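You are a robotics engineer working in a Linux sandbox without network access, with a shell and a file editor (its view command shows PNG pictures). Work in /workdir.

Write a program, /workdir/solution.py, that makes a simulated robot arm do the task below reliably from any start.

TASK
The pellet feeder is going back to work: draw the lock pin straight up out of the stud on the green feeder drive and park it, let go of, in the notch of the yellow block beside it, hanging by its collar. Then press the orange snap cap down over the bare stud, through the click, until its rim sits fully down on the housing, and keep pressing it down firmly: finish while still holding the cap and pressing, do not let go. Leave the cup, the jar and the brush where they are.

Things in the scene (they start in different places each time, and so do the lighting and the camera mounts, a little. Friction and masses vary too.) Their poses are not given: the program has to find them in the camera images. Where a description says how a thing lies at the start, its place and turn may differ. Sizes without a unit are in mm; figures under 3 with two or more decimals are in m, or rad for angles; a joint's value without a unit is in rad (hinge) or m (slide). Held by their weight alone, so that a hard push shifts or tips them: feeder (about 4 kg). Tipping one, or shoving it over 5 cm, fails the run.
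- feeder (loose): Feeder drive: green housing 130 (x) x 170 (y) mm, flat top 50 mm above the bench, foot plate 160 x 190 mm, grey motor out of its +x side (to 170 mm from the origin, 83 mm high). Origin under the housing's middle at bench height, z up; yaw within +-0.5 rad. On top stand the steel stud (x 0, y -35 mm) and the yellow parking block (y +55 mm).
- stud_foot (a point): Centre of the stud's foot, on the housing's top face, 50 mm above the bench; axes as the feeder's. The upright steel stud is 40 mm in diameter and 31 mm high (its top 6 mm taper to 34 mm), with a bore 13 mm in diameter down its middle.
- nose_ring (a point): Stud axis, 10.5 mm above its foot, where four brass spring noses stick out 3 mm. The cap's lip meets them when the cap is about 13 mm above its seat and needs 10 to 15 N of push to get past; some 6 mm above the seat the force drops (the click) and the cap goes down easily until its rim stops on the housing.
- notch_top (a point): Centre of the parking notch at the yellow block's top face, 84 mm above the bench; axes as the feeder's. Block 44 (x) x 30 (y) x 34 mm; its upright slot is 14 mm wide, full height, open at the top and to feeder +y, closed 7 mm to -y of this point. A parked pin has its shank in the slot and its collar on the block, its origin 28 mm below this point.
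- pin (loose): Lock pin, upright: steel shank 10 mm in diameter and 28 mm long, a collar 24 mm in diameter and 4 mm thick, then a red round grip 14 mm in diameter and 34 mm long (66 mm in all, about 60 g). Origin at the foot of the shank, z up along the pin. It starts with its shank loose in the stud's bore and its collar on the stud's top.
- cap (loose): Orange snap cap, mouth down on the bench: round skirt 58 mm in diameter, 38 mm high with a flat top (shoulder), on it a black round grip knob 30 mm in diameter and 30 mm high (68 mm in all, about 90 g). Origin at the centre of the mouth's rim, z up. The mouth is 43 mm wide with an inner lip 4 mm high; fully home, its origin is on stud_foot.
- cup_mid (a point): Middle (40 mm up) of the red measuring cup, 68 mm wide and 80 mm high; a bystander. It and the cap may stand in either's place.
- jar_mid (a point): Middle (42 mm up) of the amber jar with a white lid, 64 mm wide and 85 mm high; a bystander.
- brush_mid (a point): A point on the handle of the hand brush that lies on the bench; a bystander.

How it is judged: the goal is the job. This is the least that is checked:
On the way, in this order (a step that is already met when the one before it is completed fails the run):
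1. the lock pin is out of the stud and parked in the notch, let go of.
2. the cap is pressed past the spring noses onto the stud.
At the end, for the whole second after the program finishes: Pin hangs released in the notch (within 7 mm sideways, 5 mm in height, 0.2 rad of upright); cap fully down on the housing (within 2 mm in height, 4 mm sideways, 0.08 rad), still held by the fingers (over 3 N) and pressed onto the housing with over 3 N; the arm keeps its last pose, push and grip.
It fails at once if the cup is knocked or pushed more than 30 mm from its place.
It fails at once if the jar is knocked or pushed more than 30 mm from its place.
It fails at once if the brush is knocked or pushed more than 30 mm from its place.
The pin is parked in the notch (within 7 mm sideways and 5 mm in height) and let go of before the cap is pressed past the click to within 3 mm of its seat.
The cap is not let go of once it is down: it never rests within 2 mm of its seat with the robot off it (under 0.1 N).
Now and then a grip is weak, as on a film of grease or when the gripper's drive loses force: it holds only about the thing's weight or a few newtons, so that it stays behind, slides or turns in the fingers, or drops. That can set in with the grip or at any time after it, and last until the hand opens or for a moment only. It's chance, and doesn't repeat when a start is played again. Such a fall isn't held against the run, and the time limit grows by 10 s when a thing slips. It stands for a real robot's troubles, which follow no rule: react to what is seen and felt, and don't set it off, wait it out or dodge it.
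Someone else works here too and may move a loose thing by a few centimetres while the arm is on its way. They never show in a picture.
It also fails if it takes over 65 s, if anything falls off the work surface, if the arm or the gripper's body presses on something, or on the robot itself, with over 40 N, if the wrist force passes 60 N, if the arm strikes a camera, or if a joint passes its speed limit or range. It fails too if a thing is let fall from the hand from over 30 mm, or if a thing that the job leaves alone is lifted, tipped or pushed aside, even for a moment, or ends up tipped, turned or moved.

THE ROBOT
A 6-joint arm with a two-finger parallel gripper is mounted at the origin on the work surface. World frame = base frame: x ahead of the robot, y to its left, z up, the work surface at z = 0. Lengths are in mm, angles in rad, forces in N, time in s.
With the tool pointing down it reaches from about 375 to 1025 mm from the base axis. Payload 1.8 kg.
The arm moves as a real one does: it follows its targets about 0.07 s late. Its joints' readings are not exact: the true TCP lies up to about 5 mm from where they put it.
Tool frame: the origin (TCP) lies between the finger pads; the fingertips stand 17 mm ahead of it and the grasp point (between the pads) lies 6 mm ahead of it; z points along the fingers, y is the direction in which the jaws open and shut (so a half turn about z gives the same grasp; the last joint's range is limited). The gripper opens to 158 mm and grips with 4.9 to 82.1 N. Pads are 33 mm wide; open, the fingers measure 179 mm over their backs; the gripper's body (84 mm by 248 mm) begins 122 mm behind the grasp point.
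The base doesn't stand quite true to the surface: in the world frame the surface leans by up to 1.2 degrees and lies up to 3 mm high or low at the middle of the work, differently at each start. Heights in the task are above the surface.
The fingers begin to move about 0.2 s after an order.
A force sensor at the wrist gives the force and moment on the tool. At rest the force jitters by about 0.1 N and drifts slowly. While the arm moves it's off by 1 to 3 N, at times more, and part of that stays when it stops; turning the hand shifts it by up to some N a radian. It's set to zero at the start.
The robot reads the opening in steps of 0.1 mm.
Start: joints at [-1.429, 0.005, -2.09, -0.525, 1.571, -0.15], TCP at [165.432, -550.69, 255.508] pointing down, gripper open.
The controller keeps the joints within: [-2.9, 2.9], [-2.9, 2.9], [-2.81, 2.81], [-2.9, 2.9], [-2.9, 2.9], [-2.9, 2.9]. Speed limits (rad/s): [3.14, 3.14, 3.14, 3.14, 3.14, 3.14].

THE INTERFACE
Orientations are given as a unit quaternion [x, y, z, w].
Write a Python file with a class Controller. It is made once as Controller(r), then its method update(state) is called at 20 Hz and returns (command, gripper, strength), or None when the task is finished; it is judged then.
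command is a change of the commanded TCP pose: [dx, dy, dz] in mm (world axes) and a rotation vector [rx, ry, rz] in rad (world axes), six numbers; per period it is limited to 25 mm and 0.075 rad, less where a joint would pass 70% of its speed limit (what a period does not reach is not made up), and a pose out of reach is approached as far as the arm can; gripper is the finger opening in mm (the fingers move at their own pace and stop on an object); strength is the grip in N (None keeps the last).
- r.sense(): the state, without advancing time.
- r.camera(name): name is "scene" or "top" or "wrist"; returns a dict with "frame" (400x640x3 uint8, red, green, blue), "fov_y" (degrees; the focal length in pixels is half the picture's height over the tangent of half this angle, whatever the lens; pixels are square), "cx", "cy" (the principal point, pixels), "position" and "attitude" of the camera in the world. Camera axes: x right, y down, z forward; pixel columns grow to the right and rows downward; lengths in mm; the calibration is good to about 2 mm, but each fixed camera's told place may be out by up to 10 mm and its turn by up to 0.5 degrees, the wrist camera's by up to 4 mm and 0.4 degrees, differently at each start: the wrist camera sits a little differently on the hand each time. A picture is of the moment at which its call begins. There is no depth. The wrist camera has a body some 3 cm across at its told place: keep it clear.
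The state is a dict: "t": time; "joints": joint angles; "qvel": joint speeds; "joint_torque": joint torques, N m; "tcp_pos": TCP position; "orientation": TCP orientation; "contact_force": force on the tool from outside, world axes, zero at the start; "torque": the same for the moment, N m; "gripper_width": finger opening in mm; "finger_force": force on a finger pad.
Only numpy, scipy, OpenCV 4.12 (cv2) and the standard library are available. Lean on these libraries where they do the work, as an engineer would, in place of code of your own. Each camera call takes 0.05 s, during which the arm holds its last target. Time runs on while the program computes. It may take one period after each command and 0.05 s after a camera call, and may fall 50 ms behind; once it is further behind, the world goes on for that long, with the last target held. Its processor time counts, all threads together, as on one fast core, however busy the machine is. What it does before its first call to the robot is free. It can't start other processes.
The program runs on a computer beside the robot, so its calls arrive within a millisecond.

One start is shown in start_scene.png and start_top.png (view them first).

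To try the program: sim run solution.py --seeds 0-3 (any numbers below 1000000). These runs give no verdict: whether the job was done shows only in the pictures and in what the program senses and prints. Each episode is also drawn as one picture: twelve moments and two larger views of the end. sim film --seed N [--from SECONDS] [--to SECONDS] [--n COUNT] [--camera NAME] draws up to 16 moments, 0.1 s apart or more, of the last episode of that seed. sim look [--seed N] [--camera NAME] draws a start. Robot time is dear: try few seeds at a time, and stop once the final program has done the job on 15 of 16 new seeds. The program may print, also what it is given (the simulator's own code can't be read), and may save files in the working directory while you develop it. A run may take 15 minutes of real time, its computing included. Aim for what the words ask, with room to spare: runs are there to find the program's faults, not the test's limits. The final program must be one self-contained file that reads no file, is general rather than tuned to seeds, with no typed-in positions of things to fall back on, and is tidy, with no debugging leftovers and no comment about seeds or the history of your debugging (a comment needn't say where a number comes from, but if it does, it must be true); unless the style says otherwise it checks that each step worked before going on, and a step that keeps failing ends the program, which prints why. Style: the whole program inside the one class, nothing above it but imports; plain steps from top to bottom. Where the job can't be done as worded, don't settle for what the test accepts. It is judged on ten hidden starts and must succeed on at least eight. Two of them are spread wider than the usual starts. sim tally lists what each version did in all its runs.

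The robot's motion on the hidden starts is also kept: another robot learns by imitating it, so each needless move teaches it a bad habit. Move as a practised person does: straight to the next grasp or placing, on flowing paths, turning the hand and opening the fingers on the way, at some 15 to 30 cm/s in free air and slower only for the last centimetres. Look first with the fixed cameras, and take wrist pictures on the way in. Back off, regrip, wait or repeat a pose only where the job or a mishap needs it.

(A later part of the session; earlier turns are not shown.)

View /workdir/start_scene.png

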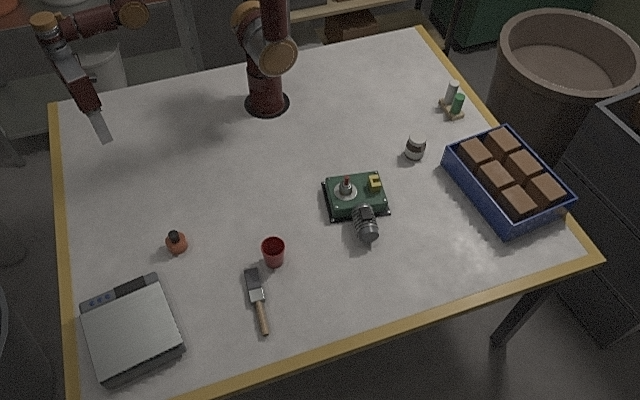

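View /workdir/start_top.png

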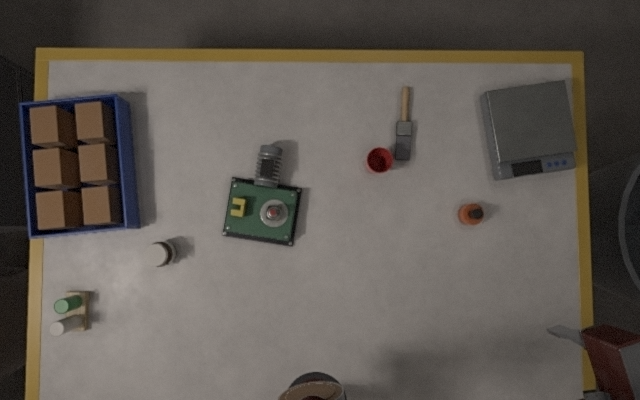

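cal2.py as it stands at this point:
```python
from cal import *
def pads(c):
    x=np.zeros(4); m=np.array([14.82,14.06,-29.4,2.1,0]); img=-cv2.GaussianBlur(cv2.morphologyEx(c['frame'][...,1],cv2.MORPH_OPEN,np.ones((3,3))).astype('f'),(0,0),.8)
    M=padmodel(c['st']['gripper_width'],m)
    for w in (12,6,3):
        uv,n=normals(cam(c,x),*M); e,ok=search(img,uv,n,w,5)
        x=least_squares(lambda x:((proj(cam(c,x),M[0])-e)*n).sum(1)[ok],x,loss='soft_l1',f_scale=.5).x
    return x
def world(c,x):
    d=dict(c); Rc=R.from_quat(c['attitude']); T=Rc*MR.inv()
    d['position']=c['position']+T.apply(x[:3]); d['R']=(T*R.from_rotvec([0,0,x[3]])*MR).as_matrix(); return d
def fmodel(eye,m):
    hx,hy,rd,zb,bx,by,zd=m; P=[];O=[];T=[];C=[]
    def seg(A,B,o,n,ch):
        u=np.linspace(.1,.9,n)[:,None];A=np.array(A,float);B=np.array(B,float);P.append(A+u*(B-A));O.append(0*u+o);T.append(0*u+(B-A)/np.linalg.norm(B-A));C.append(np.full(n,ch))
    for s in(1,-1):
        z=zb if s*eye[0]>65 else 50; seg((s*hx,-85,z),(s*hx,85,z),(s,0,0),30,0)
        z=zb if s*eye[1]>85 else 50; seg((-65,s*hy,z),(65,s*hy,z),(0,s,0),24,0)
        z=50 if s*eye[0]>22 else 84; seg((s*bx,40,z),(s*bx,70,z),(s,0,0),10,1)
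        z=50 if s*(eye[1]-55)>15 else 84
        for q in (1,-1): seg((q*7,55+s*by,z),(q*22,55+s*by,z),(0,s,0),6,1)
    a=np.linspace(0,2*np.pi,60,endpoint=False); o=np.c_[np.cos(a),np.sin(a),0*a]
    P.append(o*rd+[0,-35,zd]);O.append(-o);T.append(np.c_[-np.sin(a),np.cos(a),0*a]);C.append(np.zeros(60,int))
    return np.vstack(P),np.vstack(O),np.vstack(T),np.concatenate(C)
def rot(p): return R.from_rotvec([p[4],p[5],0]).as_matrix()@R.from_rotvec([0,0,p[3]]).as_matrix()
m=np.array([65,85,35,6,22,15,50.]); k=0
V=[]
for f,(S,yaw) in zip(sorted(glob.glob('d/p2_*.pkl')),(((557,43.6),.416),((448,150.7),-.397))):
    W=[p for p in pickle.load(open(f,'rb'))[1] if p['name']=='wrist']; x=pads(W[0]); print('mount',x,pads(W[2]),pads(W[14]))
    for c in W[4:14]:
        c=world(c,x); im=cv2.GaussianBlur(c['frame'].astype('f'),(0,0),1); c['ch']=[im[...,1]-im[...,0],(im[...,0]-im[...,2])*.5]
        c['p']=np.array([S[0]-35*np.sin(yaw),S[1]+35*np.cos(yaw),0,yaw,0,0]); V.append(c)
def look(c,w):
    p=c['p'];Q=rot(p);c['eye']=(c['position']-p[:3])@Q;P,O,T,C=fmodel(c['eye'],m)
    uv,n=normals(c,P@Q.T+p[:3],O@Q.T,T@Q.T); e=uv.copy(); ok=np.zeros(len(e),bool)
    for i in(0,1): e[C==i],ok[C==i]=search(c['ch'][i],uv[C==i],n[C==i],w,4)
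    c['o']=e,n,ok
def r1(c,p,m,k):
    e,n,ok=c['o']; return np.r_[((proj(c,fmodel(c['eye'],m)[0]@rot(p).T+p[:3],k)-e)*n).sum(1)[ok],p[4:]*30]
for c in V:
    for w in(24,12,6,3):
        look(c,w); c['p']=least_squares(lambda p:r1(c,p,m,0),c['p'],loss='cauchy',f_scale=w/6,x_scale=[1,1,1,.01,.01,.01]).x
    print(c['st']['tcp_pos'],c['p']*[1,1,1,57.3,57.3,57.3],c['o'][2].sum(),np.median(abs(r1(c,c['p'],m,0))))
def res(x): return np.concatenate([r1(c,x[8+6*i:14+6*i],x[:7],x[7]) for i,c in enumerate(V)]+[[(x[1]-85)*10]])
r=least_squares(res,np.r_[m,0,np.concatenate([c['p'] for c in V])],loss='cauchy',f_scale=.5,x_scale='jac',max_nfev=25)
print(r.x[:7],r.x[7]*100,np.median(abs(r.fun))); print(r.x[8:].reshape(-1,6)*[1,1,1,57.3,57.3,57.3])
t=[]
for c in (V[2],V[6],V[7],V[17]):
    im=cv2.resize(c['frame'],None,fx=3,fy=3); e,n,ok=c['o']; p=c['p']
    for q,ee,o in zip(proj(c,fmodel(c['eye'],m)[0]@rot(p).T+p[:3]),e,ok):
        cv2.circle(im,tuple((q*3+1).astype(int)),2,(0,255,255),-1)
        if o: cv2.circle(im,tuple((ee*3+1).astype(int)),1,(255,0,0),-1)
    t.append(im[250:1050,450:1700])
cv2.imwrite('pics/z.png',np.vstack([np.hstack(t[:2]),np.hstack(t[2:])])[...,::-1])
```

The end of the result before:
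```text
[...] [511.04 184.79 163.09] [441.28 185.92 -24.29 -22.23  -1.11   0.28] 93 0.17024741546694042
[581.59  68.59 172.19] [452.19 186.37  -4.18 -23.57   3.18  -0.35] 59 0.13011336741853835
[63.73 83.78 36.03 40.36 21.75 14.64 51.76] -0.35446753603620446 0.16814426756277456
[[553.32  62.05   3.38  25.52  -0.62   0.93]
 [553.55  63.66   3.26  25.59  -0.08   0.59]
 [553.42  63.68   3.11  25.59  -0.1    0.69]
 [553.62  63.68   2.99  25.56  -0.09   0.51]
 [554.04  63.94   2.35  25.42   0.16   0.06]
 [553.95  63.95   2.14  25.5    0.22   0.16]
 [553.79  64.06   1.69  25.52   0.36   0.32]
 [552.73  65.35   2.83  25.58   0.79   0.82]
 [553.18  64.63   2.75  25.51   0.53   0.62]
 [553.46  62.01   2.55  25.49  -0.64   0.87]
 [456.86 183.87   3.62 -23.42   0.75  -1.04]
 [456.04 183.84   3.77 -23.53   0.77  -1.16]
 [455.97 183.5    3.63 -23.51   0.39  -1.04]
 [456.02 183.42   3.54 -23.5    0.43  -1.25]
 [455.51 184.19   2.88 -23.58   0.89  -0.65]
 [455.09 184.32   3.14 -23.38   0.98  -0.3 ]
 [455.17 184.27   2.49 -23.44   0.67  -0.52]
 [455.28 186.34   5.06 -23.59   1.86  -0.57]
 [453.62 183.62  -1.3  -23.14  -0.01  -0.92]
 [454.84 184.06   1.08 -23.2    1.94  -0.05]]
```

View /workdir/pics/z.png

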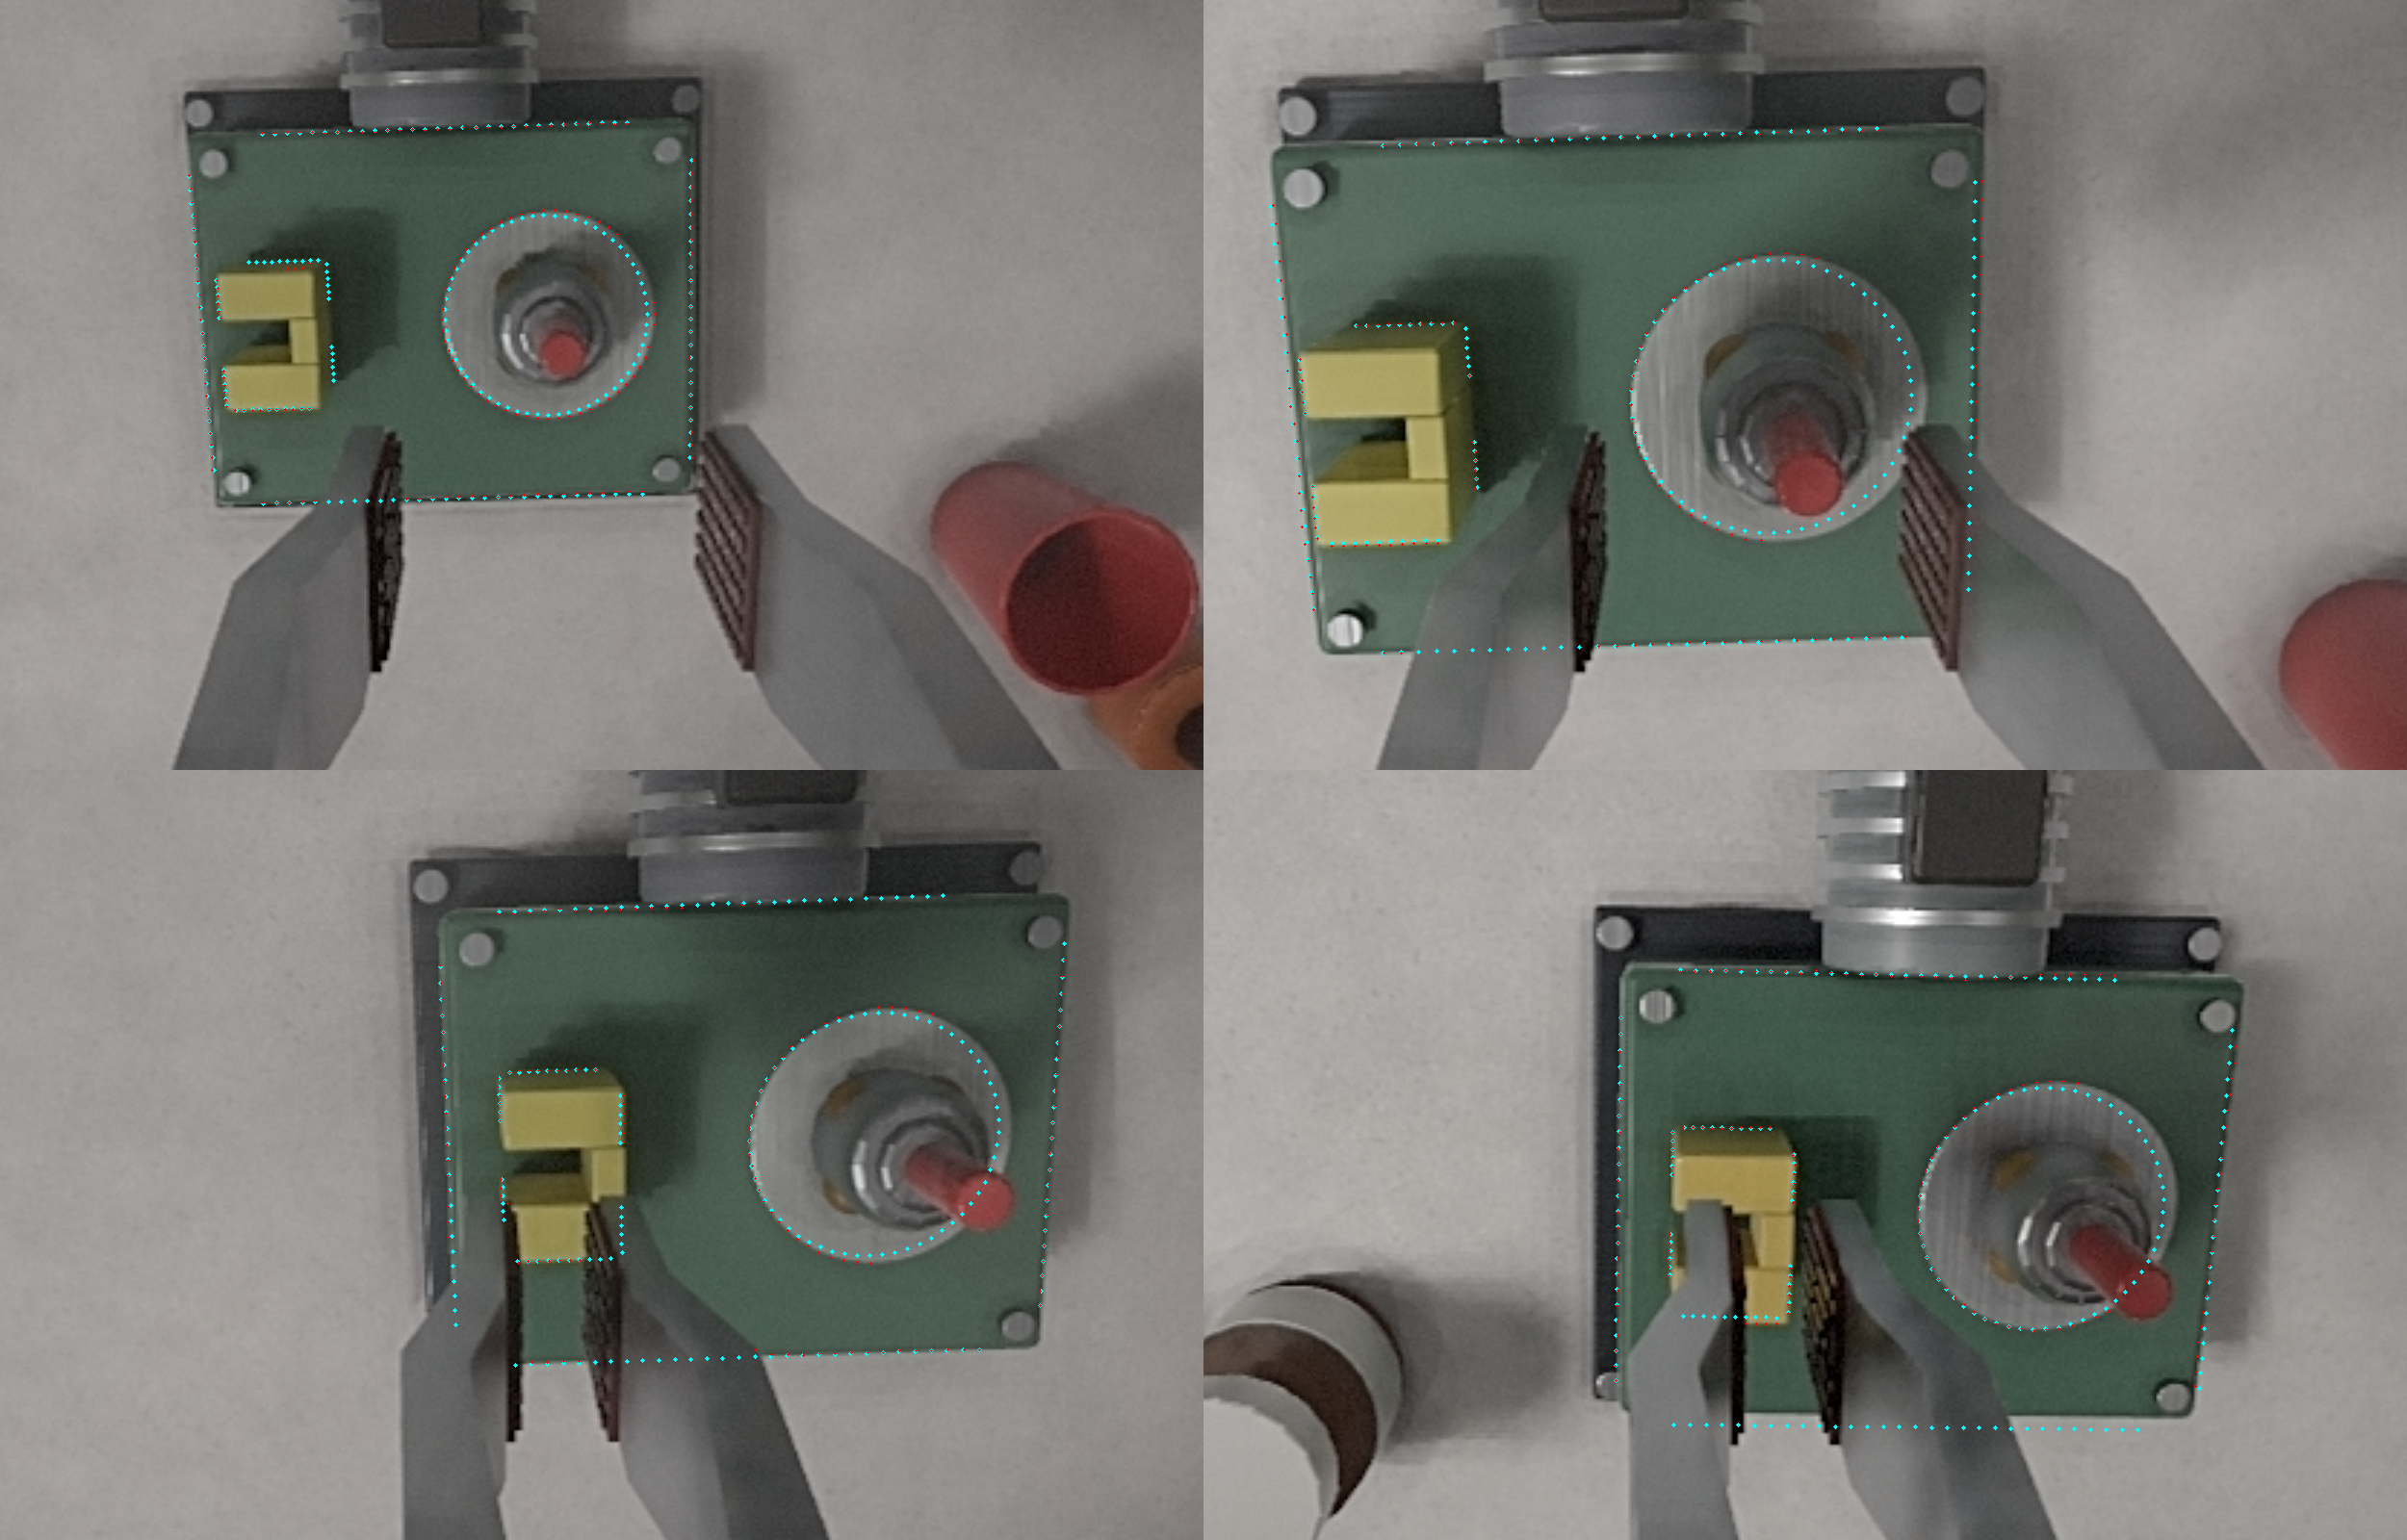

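```bash
cd /workdir; python3 - <<'E'
s=open('cal2.py').read()
s=s.replace("z=zb if s*eye[0]>65 else 50; seg((s*hx,-85,z),(s*hx,85,z),(s,0,0),30,0)","z=50\n        if s*eye[0]<65: seg((s*hx,-85,z),(s*hx,85,z),(s,0,0),30,0)")
s=s.replace("z=zb if s*eye[1]>85 else 50; seg(","if s*eye[1]<85: seg(")
s=s.replace("65,85,35,6","64.5,84.5,37,6")
s=s.replace("for c in W[4:14]","for c in W[4:13]").replace("V[17]","V[16]")
s=s.replace("[[(x[1]-85)*10]]","[[(x[1]-x[0]-20)*10,(x[3]-6)]]+[(x[8:].reshape(2,-1,6)[:,1:7,:3]-x[8:].reshape(2,-1,6)[:,1:7,:3].mean(1,keepdims=True)).ravel()*1]")
open('cal2.py','w').write(s)
E
python3 cal2.py
```

```text
mount [0.12 2.5  0.32 0.  ] [-0.19  3.2   1.77  0.01] [-0.27  3.19  1.68  0.01]
mount [ 1.35 -1.47 -0.74 -0.  ] [ 1.11 -0.22  0.9   0.01] [ 1.21 -0.44  0.39  0.01]
[506.2  -34.44 238.87] [552.93  62.85  -1.18  25.47  -0.56   0.97] 194 0.29115385717482295
[556.97  36.52 236.27] [553.23  63.4   -0.6   25.57  -0.2    0.16] 150 0.22074339859089875
[557.62  37.22 236.31] [553.21  63.64  -0.48  25.48   0.05   0.21] 149 0.20267268297115953
[560.43  37.02 222.77] [553.34  63.55  -0.69  25.47  -0.04   0.04] 148 0.24574316244226654
[558.79  36.95 180.44] [554.13  64.    -0.66  25.14   0.33  -0.82] 145 0.22464741536297045
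[558.17  37.56 156.33] [553.87  63.96  -0.71  25.24   0.36  -0.67] 149 0.3226448405670807
[558.03  37.41 118.29] [553.41  64.02  -1.16  25.24   0.48  -0.4 ] 144 0.37969433227814414
[522.39 117.76 156.65] [552.69  63.89  -1.2   25.7    0.25   0.17] 136 0.34797502601120983
[522.79  72.2  161.83] [553.07  63.9   -0.55  25.52   0.1    0.13] 173 0.27902592434703577
[410.13  58.67 238.41] [457.9  186.58   0.63 -24.69   2.62  -2.88] 119 0.19746899326097883
[447.4  143.32 236.53] [455.8  183.9    0.44 -23.77   0.23  -1.83] 161 0.27828634527095925
[448.54 144.04 236.63] [456.09 183.47   0.48 -23.81  -0.13  -2.01] 157 0.24048457884664817
[450.73 144.29 222.21] [455.89 183.42   0.31 -23.79  -0.19  -1.99] 166 0.28616607960979
[450.03 144.28 181.05] [455.67 184.07   0.05 -23.78   0.08  -1.57] 166 0.36038569459263303
[449.22 143.97 156.57] [455.73 183.99   0.48 -23.72  -0.07  -1.71] 162 0.36774384122984777
[448.88 144.03 118.37] [455.43 184.16   0.12 -23.61  -0.15  -1.51] 151 0.38012828484824934
[482.74 225.58 156.3 ] [457.03 184.28   3.54 -23.94  -0.33  -3.55] 153 0.2471959328754128
[511.04 184.79 163.09] [453.93 183.62  -2.37 -23.32  -0.16  -1.54] 107 0.21825919023516432
[63.63 83.65 36.1   6.   21.58 14.66 51.88] -0.6401550728937654 0.16245825757651394
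[[553.3   62.13   3.8   25.51  -0.5    1.04]
 [553.51  63.68   3.42  25.64   0.01   0.63]
 [553.49  63.88   3.52  25.57   0.16   0.67]
 [553.62  63.77   3.23  25.57   0.05   0.54]
 [554.08  64.11   2.81  25.42   0.38   0.14]
 [553.92  64.08   2.5   25.5    0.4    0.24]
 [553.78  64.2    1.97  25.38   0.61   0.36]
 [552.91  65.42   3.39  25.58   0.73   0.72]
 [553.35  64.75   3.39  25.51   0.64   0.53]
 [457.09 183.35   5.08 -23.61   1.08  -1.43]
 [456.29 183.82   4.41 -23.55   0.88  -1.39]
 [456.47 183.45   4.41 -23.63   0.53  -1.53]
 [456.32 183.41   4.18 -23.62   0.58  -1.45]
 [456.27 183.88   3.56 -23.67   0.79  -1.26]
 [456.24 183.75   3.75 -23.58   0.6   -1.28]
 [456.01 183.85   3.18 -23.52   0.54  -1.15]
 [456.42 185.88   5.89 -23.61   1.51  -1.29]
 [456.68 184.43   3.25 -23.71   1.11  -1.68]]
```

```bash
cd /workdir; cat > solution.py <<'E'
from collections import deque
from types import SimpleNamespace

import cv2
import numpy as np
from scipy.optimize import least_squares
from scipy.spatial.transform import Rotation


class Controller:
    DT = 0.05
    START = (165.432, -550.69, 255.508)
    TIP = 17.0
    SMOOTHING = np.array([1, 2, 3, 4, 3, 2, 1]) / 16
    STUD_FOOT = (0, -35, 50)
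    STUD_TOP = (0, -35, 81)
    NOTCH_TOP = (0, 56, 84)

    def __init__(self, r):
        cv2.setNumThreads(1)
        self.r = r
        self.state = r.sense()
        jaw = Rotation.from_quat(self.state["orientation"]).apply([1, 0, 0])
        self.sent = np.array([*self.START, np.arctan2(jaw[1], jaw[0]), 0.0])
        self.halt()
        self.opening, self.strength = self.state["gripper_width"], 40.0
        self.mount = np.eye(4)
        self.steps = self.job()

    def update(self, state):
        self.state = state
        try:
            return next(self.steps, None)
        except RuntimeError as why:
            print(f"Stopped at {state['t']:.1f} s: {why}")
            return None

    def note(self, *a):
        pass

    def job(self):
        self.survey()
        self.opening = 50
        pin = lambda up: self.over(self.on_feeder(self.STUD_TOP), 8 + self.TIP + up, self.heading(self.feeder))
        yield from self.glide(pin(90), 280, short=100)
        self.see_feeder()
        yield from self.glide(pin(80), 220)
        yield from self.glide(pin(40), 130)
        self.see_feeder()
        yield from self.glide(pin(0), 80)
        self.see_feeder()
        yield from self.glide(pin(0), 80)
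        yield from self.rest(6)
        self.see_feeder()
        self.note('close', self.state['tcp_pos'] - pin(0)[:3])
        self.opening = 0
        yield from self.glide(pin(0), 80)
        yield from self.rest(12)
        self.see_feeder()
        self.note('lift')
        yield from self.glide(pin(44), 80)
        yield from self.rest(4)
        self.see_feeder()
        notch = lambda up: self.over(self.on_feeder(self.NOTCH_TOP), 8 + self.TIP + up, self.heading(self.feeder))
        yield from self.glide(notch(40), 150)
        yield from self.rest(6)
        self.see_feeder()
        self.note('lower')
        yield from self.glide(notch(36), 50)
        yield from self.glide(notch(5), 50)
        yield from self.touch(notch(-5), 10)
        self.note('touch', self.state['tcp_pos'] - notch(0)[:3])
        yield from self.rest(4)
        self.see_feeder()
        self.opening = 52
        yield from self.rest(7)
        yield from self.glide(notch(55), 180)
        self.see_feeder()
        yaw = self.sent[3]
        cap = lambda up: self.over(self.cap[:3, 3], 38 + self.TIP + up, yaw)
        yield from self.glide(cap(100), 260)
        self.see_cap()
        yield from self.glide(cap(45), 160)
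        self.see_cap()
        yield from self.glide(cap(6), 90)
        self.see_cap()
        yield from self.touch(cap(-6), 10)
        self.note('touch', self.state['tcp_pos'] - cap(0)[:3])
        yield from self.rest(4)
        yield from self.glide(self.aim + [0, 0, 1, 0, 0], 20)
        yield from self.rest(6)
        self.see_cap()
        self.opening = 0
        yield from self.rest(12)
        self.see_cap()
        yield from self.glide(cap(108), 180)
        self.see_cap()
        seat = lambda up: self.over(self.on_feeder(self.STUD_FOOT), 38 + self.TIP + up, yaw)
        yield from self.glide(seat(58), 220)
        self.see_feeder(True)
        yield from self.glide(seat(40), 80)
        yield from self.rest(4)
        self.see_feeder(True)
        zero = self.state['contact_force']
        self.note('press')
        yield from self.glide(seat(38), 30)
        yield from self.touch(seat(18), 30)
        for i in range(70):
            f = self.state['contact_force'] - zero
            step = np.r_[np.clip(0.02 * f[:2] * (np.hypot(*f[:2]) > 3), -.3, .3), np.clip((f[2] - 22) * 0.03, -.7, .7), 0, 0]
            self.note('p', f, self.state['tcp_pos'] - seat(0)[:3])
            yield self.send(self.sent + step)
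        self.see_feeder(True)
        self.see_cap()

    # ---- motion

    def over(self, point, height, yaw):
        return np.array([point[0], point[1], point[2] + height, yaw, 0.0])

    def attitude(self, pose):
        return Rotation.from_euler("ZYX", [pose[3], pose[4], np.pi])

    def send(self, pose):
        turn = self.attitude(pose) * self.attitude(self.sent).inv()
        command = np.r_[pose[:3] - self.sent[:3], turn.as_rotvec()]
        self.sent = pose
        return command, self.opening, self.strength

    def halt(self):
        self.aim = self.sent.copy()
        self.trail = deque([self.aim] * len(self.SMOOTHING), len(self.SMOOTHING))

    def tick(self):
        self.trail.append(self.aim)
        return self.send(self.SMOOTHING @ np.array(self.trail))

    def glide(self, goal, speed, short=0.0):
        while np.linalg.norm(goal[:3] - self.aim[:3]) >= short:
            gap = goal - self.aim
            ticks = max(np.linalg.norm(gap[:3]) / speed, np.abs(gap[3:]).max() / 1.0) / self.DT
            self.aim = self.aim + gap / max(ticks, 1)
            yield self.tick()
            if ticks <= 1:
                return

    def rest(self, ticks):
        for _ in range(ticks):
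            yield self.tick()

    def touch(self, goal, speed):
        zero = self.state["contact_force"][2]
        for command in self.glide(goal, speed):
            yield command
            if self.state["contact_force"][2] - zero > 4:
                self.halt()
                return True
        return False

    # ---- geometry

    def frame(self, position, rotvec=(0, 0, 0)):
        pose = np.eye(4)
        pose[:3, :3] = cv2.Rodrigues(np.array(rotvec, float))[0]
        pose[:3, 3] = position
        return pose

    def carry(self, pose, points):
        return np.asarray(points, float) @ pose[:3, :3].T + pose[:3, 3]

    def heading(self, pose):
        return np.arctan2(pose[1, 0], pose[0, 0])

    def on_feeder(self, point):
        return self.carry(self.feeder, point)

    def project(self, view, points):
        seen = (points - view.pose[:3, 3]) @ view.pose[:3, :3]
        return seen[:, :2] / seen[:, 2:] * view.focal + view.centre

    def line(self, start, end, out, count):
        along = np.subtract(end, start, dtype=float)
        points = start + np.linspace(0.1, 0.9, count)[:, None] * along
        return np.stack([points, points + along / np.linalg.norm(along), points + out])

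    def circle(self, centre, radius, angles):
        ring = lambda r, a: centre + r * np.c_[np.cos(a), np.sin(a), 0 * a]
        return np.stack([ring(radius, angles), ring(radius, angles + 0.02), ring(radius + 1, angles)])

    # ---- vision

    def picture(self, name):
        state = self.r.sense()
        shot = self.r.camera(name)
        pose = self.frame(shot["position"], Rotation.from_quat(shot["attitude"]).as_rotvec())
        rows, columns = shot["frame"].shape[:2]
        grey = np.median(shot["frame"][::8, ::8].reshape(-1, 3), axis=0)
        if name == "top":
            self.balance = grey.mean() / grey
        image = cv2.transform(cv2.GaussianBlur(shot["frame"], (5, 5), 1.0), np.diag(self.balance))
        view = SimpleNamespace(
            pose=pose @ self.mount if name == "wrist" else pose,
            focal=rows / 2 / np.tan(np.radians(shot["fov_y"]) / 2), centre=(shot["cx"], shot["cy"]),
            hand=self.frame(state["tcp_pos"], Rotation.from_quat(state["orientation"]).as_rotvec()),
            width=state["gripper_width"], raw=shot["frame"], rgb=cv2.split(image.astype(np.float32)),
            hsv=cv2.cvtColor(image, cv2.COLOR_RGB2HSV), clear=np.ones((rows, columns), np.uint8))
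        return view

    def hide(self, view, pose, points):
        hull = cv2.convexHull(self.project(view, self.carry(pose, points)).astype(np.int32))
        cv2.fillConvexPoly(view.clear, hull, 0)

    def wrist_view(self):
        view = self.picture("wrist")
        sections = [(19, 19, 11), (-35, 20, 16), (-60, 22, 27), (-115, 30, 30)]
        for side in (1, -1):
            for pair in zip(sections, sections[1:]):
                self.hide(view, view.hand, [(x, side * (view.width / 2 + y), z) for z, half, back in pair
                                            for x in (half, -half) for y in (-1, back)])
        view.clear[-45:] = 0
        return view

    def match(self, view, mask, centre, span, patterns, cell):
        count = int(2 * span / cell)
        corners = np.float32([[0, 0], [count, 0], [count, count], [0, count]])
        ground = np.c_[centre[:2] - span + corners * cell, np.full(4, centre[2])]
        warp = cv2.getPerspectiveTransform(corners, self.project(view, ground).astype(np.float32))
        votes = (np.float32(mask > 0) * 2 - 1) * view.clear
        plan = cv2.warpPerspective(votes, warp, (count, count), flags=cv2.INTER_LINEAR | cv2.WARP_INVERSE_MAP)
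        best = []
        for index, pattern in enumerate(patterns):
            _, score, _, (i, j) = cv2.minMaxLoc(cv2.matchTemplate(plan, pattern, cv2.TM_CCORR))
            place = centre[:2] - span + (np.array([i, j]) + (len(pattern) - 1) / 2) * cell
            best.append((score / np.abs(pattern).sum(), index, place))
        return max(best)

    def fit(self, view, outlines, pose, slack, reaches):
        model = np.concatenate([outline for _, outline in outlines], axis=1)
        splits = np.cumsum([outline.shape[1] for _, outline in outlines])[:-1]
        slack = np.array(slack, float)
        moved = lambda x: pose @ self.frame(x[:3] * slack[:3], x[3:] * slack[3:])
        x = np.zeros(6)
        for reach in reaches:
            at, along, out = (self.project(view, points) for points in self.carry(moved(x), model))
            normal = (along - at)[:, ::-1] * [1, -1]
            normal *= (np.sign(np.sum(normal * (out - at), axis=1)) / np.linalg.norm(normal, axis=1))[:, None]
            offsets = np.arange(-reach - 1, reach + 1.1, 0.5)
            probes = np.float32(at[:, None] + offsets[:, None] * normal[:, None])
            profile = np.vstack([cv2.remap(image, part, None, cv2.INTER_LINEAR)
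                                 for (image, _), part in zip(outlines, np.split(probes, splits))])
            clear = cv2.remap(view.clear, probes, None, cv2.INTER_NEAREST)
            fall = (profile[:, :-4] - profile[:, 4:]) * clear[:, :-4] * clear[:, 4:]
            peak = fall[:, 1:-1].argmax(axis=1) + 1
            before, top, after = (fall[np.arange(len(peak)), peak + k] for k in (-1, 0, 1))
            shift = offsets[peak + 2] + np.clip(0.25 * (before - after) / np.minimum(before - 2 * top + after, -1e-6), -0.5, 0.5)
            edge, found = at + shift[:, None] * normal, top > 4

            def misses(x):
                return np.sum((self.project(view, self.carry(moved(x), model[0])) - edge) * normal, axis=1)[found]

            def cost(x):
                miss, scale = misses(x), reach / 4
                return np.r_[miss / np.sqrt(1 + (miss / scale) ** 2) / scale * 0.75, x]

            x = least_squares(cost, x, method="lm", max_nfev=35, ftol=1e-3).x
        visible = clear[:, len(offsets) // 2].sum()
        self.last = (view, at, edge, found)
        return moved(x), np.sum(np.abs(misses(x)) < 1.2) / max(visible, 0.3 * len(at))

    def calibrate_wrist(self):
        view = self.picture("wrist")
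        dark = -cv2.GaussianBlur(cv2.morphologyEx(view.raw[..., 1], cv2.MORPH_OPEN, np.ones((3, 3))).astype(np.float32), (0, 0), 0.8)
        half, front, back, edges = 14.8, 14.1, -29.4, []
        for side in (1, -1):
            face, root = side * view.width / 2, side * (view.width / 2 + 2.1)
            edges += [self.line((-half, face, front), (half, face, front), (0, 0, 1), 14),
                      self.line((-half, face, front), (-half, face, back), (-1, 0, 0), 14),
                      self.line((half, root, front), (half, root, back), (1, 0, 0), 14),
                      self.line((-half, root, back), (half, root, back), (0, 0, -1), 14)]
        seen, share = self.fit(view, [(dark, np.concatenate(edges, axis=1))], view.hand, [4, 4, 4, 0.004, 0.004, 0.01], (12, 12, 6, 3))
        self.mount = np.linalg.inv(view.pose) @ view.hand @ np.linalg.inv(seen) @ view.pose
        self.note('mount', (np.linalg.inv(seen) @ view.hand)[:3, 3], share)

    def spot_feeder(self, view, centre, span, yaws):
        u, v = np.meshgrid(*[np.arange(-30, 31) * 4.0] * 2)
        patterns = []
        for yaw in yaws:
            x, y = u * np.cos(yaw) + v * np.sin(yaw), v * np.cos(yaw) - u * np.sin(yaw)
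            outside = np.maximum(np.abs(x) - 65, np.abs(y) - 85)
            pattern = np.where(outside < 0, 1.0, -1.0 * (outside < 18))
            pattern[np.hypot(x, y + 35) < 36] = -1
            pattern[(np.abs(x) < 22) & (np.abs(y - 55) < 15)] = -1
            patterns.append(np.float32(pattern))
        green = cv2.inRange(view.hsv, (48, 35, 20), (95, 255, 255))
        score, index, place = self.match(view, green, centre + [0, 0, 50], span, patterns, 4.0)
        return self.frame([*place, centre[2]], [0, 0, yaws[index]]), score

    def fit_feeder(self, view, pose, height_slack=6):
        eye = self.carry(np.linalg.inv(pose), view.pose[:3, 3])
        housing = [self.circle((0, -35, 50.4), 36.5, np.linspace(0, 2 * np.pi, 60, endpoint=False))]
        housing[0][2] = 2 * housing[0][0] - housing[0][2]
        block = []
        for s in (1, -1):
            if s * eye[0] < 65:
                housing.append(self.line((s * 64.3, -85, 49), (s * 64.3, 85, 49), (s, 0, 0), 30))
            if s * eye[1] < 85:
                housing.append(self.line((-65, s * 84.4, 49), (65, s * 84.4, 49), (0, s, 0), 24))
            z = 50 if s * eye[0] > 22 else 83.5
            block.append(self.line((s * 21.8, 40, z), (s * 21.8, 70, z), (s, 0, 0), 12))
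            z = 50 if s * (eye[1] - 55) > 15 else 83.5
            block += [self.line((q * 7, 55 + s * 14.8, z), (q * 22, 55 + s * 14.8, z), (0, s, 0), 6) for q in (1, -1)]
        red, green, blue = view.rgb
        outlines = [(green - red, np.concatenate(housing, axis=1)), ((red - blue) / 2, np.concatenate(block, axis=1))]
        return self.fit(view, outlines, pose, [20, 20, height_slack, 0.006, 0.006, 0.1], (10, 6, 3))

    def spot_cap(self, view, centre, span):
        radius = np.hypot(*np.meshgrid(*[np.arange(-16, 17) * 3.0] * 2))
        pattern = np.float32(np.select([radius < 17, radius < 29, radius < 33, radius < 46], [0, 2.5, 0, -1]))
        orange = cv2.inRange(view.hsv, (5, 85, 35), (13, 255, 255))
        score, _, place = self.match(view, orange, centre + [0, 0, 38], span, [pattern], 3.0)
        return self.frame([*place, centre[2]]), score

    def fit_cap(self, view, pose):
        away = -self.carry(np.linalg.inv(pose), view.pose[:3, 3])
        far_side = np.arctan2(away[1], away[0]) + np.linspace(-1.9, 1.9, 36)
        warm = (view.rgb[0] - view.rgb[2]) / 2
        outlines = [(warm, self.circle((0, 0, 38), 28.6, np.linspace(0, 2 * np.pi, 60, endpoint=False))),
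                    (-warm, self.circle((0, 0, 68), 14.9, far_side))]
        return self.fit(view, outlines, pose, [20, 20, 5, 0.004, 0.004, 0.001], (10, 6, 3))

    def survey(self):
        view = self.picture("top")
        middle = np.array([600.0, 0, 0])
        rough, score = self.spot_feeder(view, middle, 560, np.arange(-0.8, 0.81, 0.1))
        self.feeder, share = self.fit_feeder(view, rough, 0.5)
        self.note('top feeder', self.feeder[:3, 3], self.heading(self.feeder), score, share)
        self.cap, score = self.spot_cap(view, middle, 600)
        self.note('top cap', self.cap[:3, 3], score)
        self.calibrate_wrist()

    def see_feeder(self, cap_in_hand=False):
        view = self.wrist_view()
        if cap_in_hand:
            angles = np.linspace(0, 2 * np.pi, 16)
            self.hide(view, view.hand, np.vstack([self.circle((0, 0, z), 33, angles)[0] for z in (10, 60)]))
        rough, score = self.spot_feeder(view, self.feeder[:3, 3], 190, self.heading(self.feeder) + np.arange(-4, 5) * 0.07)
        pose, share = self.fit_feeder(view, rough)
        self.note('feeder', self.carry(pose, self.STUD_TOP), self.carry(pose, self.NOTCH_TOP), np.degrees(self.heading(pose)), np.degrees(pose[:2, 2]), score, share)
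        if share > 0.5:
            self.feeder = pose

    def see_cap(self):
        view = self.wrist_view()
        rough, score = self.spot_cap(view, self.cap[:3, 3], 130)
        if self.opening == 0:
            rough = self.frame(self.carry(view.hand, (0, 0, 55.5)))
        pose, share = self.fit_cap(view, rough)
        self.note('cap', pose[:3, 3], self.carry(np.linalg.inv(view.hand), pose[:3, 3]), score, share)
        if share > 0.5 and self.opening:
            self.cap = pose
E
cat > wrap.txt <<'E'


import pickle as _pk, time as _tm, os as _os
_Base = Controller
class Controller(_Base):
    def __init__(self, r):
        np.set_printoptions(precision=2, suppress=True, linewidth=220)
        self._name = 'd/run_%d_%d.pkl' % (_tm.time() * 1000 % 1e9, _os.getpid())
        self._f = open(self._name, 'wb'); print(self._name)
        outer = self
        class P:
            def sense(s): return r.sense()
            def camera(s, n):
                st = r.sense(); c = r.camera(n); outer._put('pic', n, st, c); return c
        super().__init__(P())
    def _put(self, *a):
        _pk.dump(a, self._f); self._f.flush()
    def note(self, *a):
        self._put('note', self.state['t'], a)
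    def fit(self, view, outlines, pose, *a, **k):
        out = super().fit(view, outlines, pose, *a, **k)
        self._put('fit', np.packbits(view.clear), np.vstack([self.project(view, self.carry(out[0], o[0])) for _, o in outlines]), out[1])
        return out
    def update(self, st):
        t = _tm.process_time(); c = super().update(st)
        self._put('st', st, self.sent.copy(), self.opening, _tm.process_time() - t)
        return c
E
cat > go.sh <<'E'
cd /workdir; cat solution.py wrap.txt > dev.py; sim run dev.py --seeds $1
E
cat > show.py <<'E'
import pickle,sys,cv2,numpy as np
np.set_printoptions(precision=2,suppress=True,linewidth=220)
def load(f):
    f=open(f,'rb'); L=[]
    while 1:
        try: L.append(pickle.load(f))
        except Exception: return L
if __name__=='__main__':
    L=load(sys.argv[1]); t0,t1=(map(float,sys.argv[2:4]) if len(sys.argv)>3 else (0,0)); ims=[]
    for e in L:
        if e[0]=='note' and e[2][0]!='p': print('%.2f'%e[1],*[round(float(x),2) if isinstance(x,(float,np.floating)) else x for x in e[2]])
        if e[0]=='st' and (t0<=e[1]['t']<t1 or e[4]>.09): s=e[1]; print('   %.2f'%s['t'],e[2][:3],s['tcp_pos']-e[2][:3],'F',s['contact_force'],'w %.1f/%.0f ff %.1f cpu %.3f'%(s['gripper_width'],e[3],s['finger_force'],e[4]))
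        if e[0]=='pic': im=e[3]['frame'].copy(); cv2.putText(im,'%.2f'%e[2]['t'],(5,30),0,1,(255,255,0),2); ims.append(im)
        if e[0]=='fit':
            m=np.unpackbits(e[1]).reshape(400,640); cv2.drawContours(im,cv2.findContours(1-m,cv2.RETR_LIST,1)[0],-1,(0,0,255),1)
            for p in e[2].round().astype(int):
                if 0<=p[0]<640 and 0<=p[1]<400: im[p[1],p[0]]=(0,255,255)
    ims=[i[:,80:560] for i in ims]
    while len(ims)%4: ims.append(ims[0]*0)
    cv2.imwrite('pics/s.png',np.vstack([np.hstack(ims[i:i+4]) for i in range(0,len(ims),4)])[...,::-1])
E
bash go.sh 1; python3 show.py $(ls -t d/run*|head -1) 3 30 | awk 'NR<400'| cut -c1-150 > o.txt; grep -v '^   ' o.txt
```

View /workdir/pics/s.png

```text
seed 1: ran (21.7 s)
  peaks (forces smoothed over 0.04 s; joint_speed as a share of its limit): {'wrist_N': 20.59, 'joint_speed': 0.2}
  printed:
    d/run_221831618_5929.pkl
seed 1 drawn, picture: /workdir/pics/film_11_1.png
1 run
0.00 top feeder [542.85  76.56   0.01] 0.45 0.77 0.8
0.00 top cap [ 513. -252.    0.] 0.56
0.00 mount [0.07 2.35 0.34] 1.0
2.30 feeder [568.7   31.76  81.19] [529.25 113.76  84.34] 25.7 [ 0.13 -0.04] 0.8 0.59
3.15 feeder [569.67  32.54  82.02] [529.14 114.01  84.96] 26.44 [-0.14 -0.03] 0.68 0.51
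3.70 feeder [568.93  32.83  83.56] [529.32 114.76  86.39] 25.8 [-0.01  0.11] 0.62 0.53
4.10 feeder [568.55  32.72  82.32] [529.44 114.89  85.3 ] 25.46 [0.06 0.05] 0.63 0.5
4.10 close [-0.19 -0.41 -0.64]
4.80 feeder [569.12  32.57  83.06] [529.53 114.5   86.14] 25.79 [ 0.09 -0.01] 0.59 0.51
4.80 lift
5.60 feeder [569.33  32.44  81.91] [529.1  114.06  84.98] 26.23 [-0.07 -0.08] 0.62 0.53
6.60 feeder [567.18  32.28  80.2 ] [528.32 114.56  83.45] 25.29 [ 0.11 -0.12] 0.61 0.47
6.60 lower
8.10 touch [1.55 0.44 1.63]
8.30 feeder [566.48  32.24  80.71] [527.44 114.43  83.82] 25.4 [ 0.03 -0.07] 0.58 0.51
9.05 feeder [566.89  32.03  80.33] [527.81 114.2   83.56] 25.44 [ 0.05 -0.14] 0.66 0.54
10.55 cap [ 522.8  -270.37    0.04] [-17.8   63.21 155.47] 0.43 0.84
11.00 cap [ 522.65 -270.73   -1.62] [  0.7   11.13 127.72] 0.51 0.9
11.55 cap [ 522.7  -270.51   -0.75] [-0.8  -1.45 75.33] 0.4 0.71
12.15 touch [ 1.4  -1.14  3.38]
12.70 cap [ 524.18 -271.75   -0.47] [-0.57 -0.67 58.04] 0.39 0.69
13.35 cap [ 524.91 -272.73    1.35] [-0.42 -0.44 56.77] 0.27 0.58
14.00 cap [ 520.18 -268.93   65.71] [ 0.13  0.25 55.8 ] 0.21 0.6
15.45 feeder [569.43  31.91  82.1 ] [529.87 113.87  85.03] 25.76 [-0.33 -0.11] 0.73 0.57
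15.95 feeder [568.26  32.71  79.5 ] [528.03 114.34  82.42] 26.23 [-0.03  0.04] 0.51 0.49
15.95 press
20.30 feeder [568.98  32.87  82.15] [528.45 114.35  84.99] 26.45 [-0.1   0.06] 0.5 0.5
20.30 cap [570.6   32.27  48.72] [-0.99  0.39 58.47] 0.1 0.58
```

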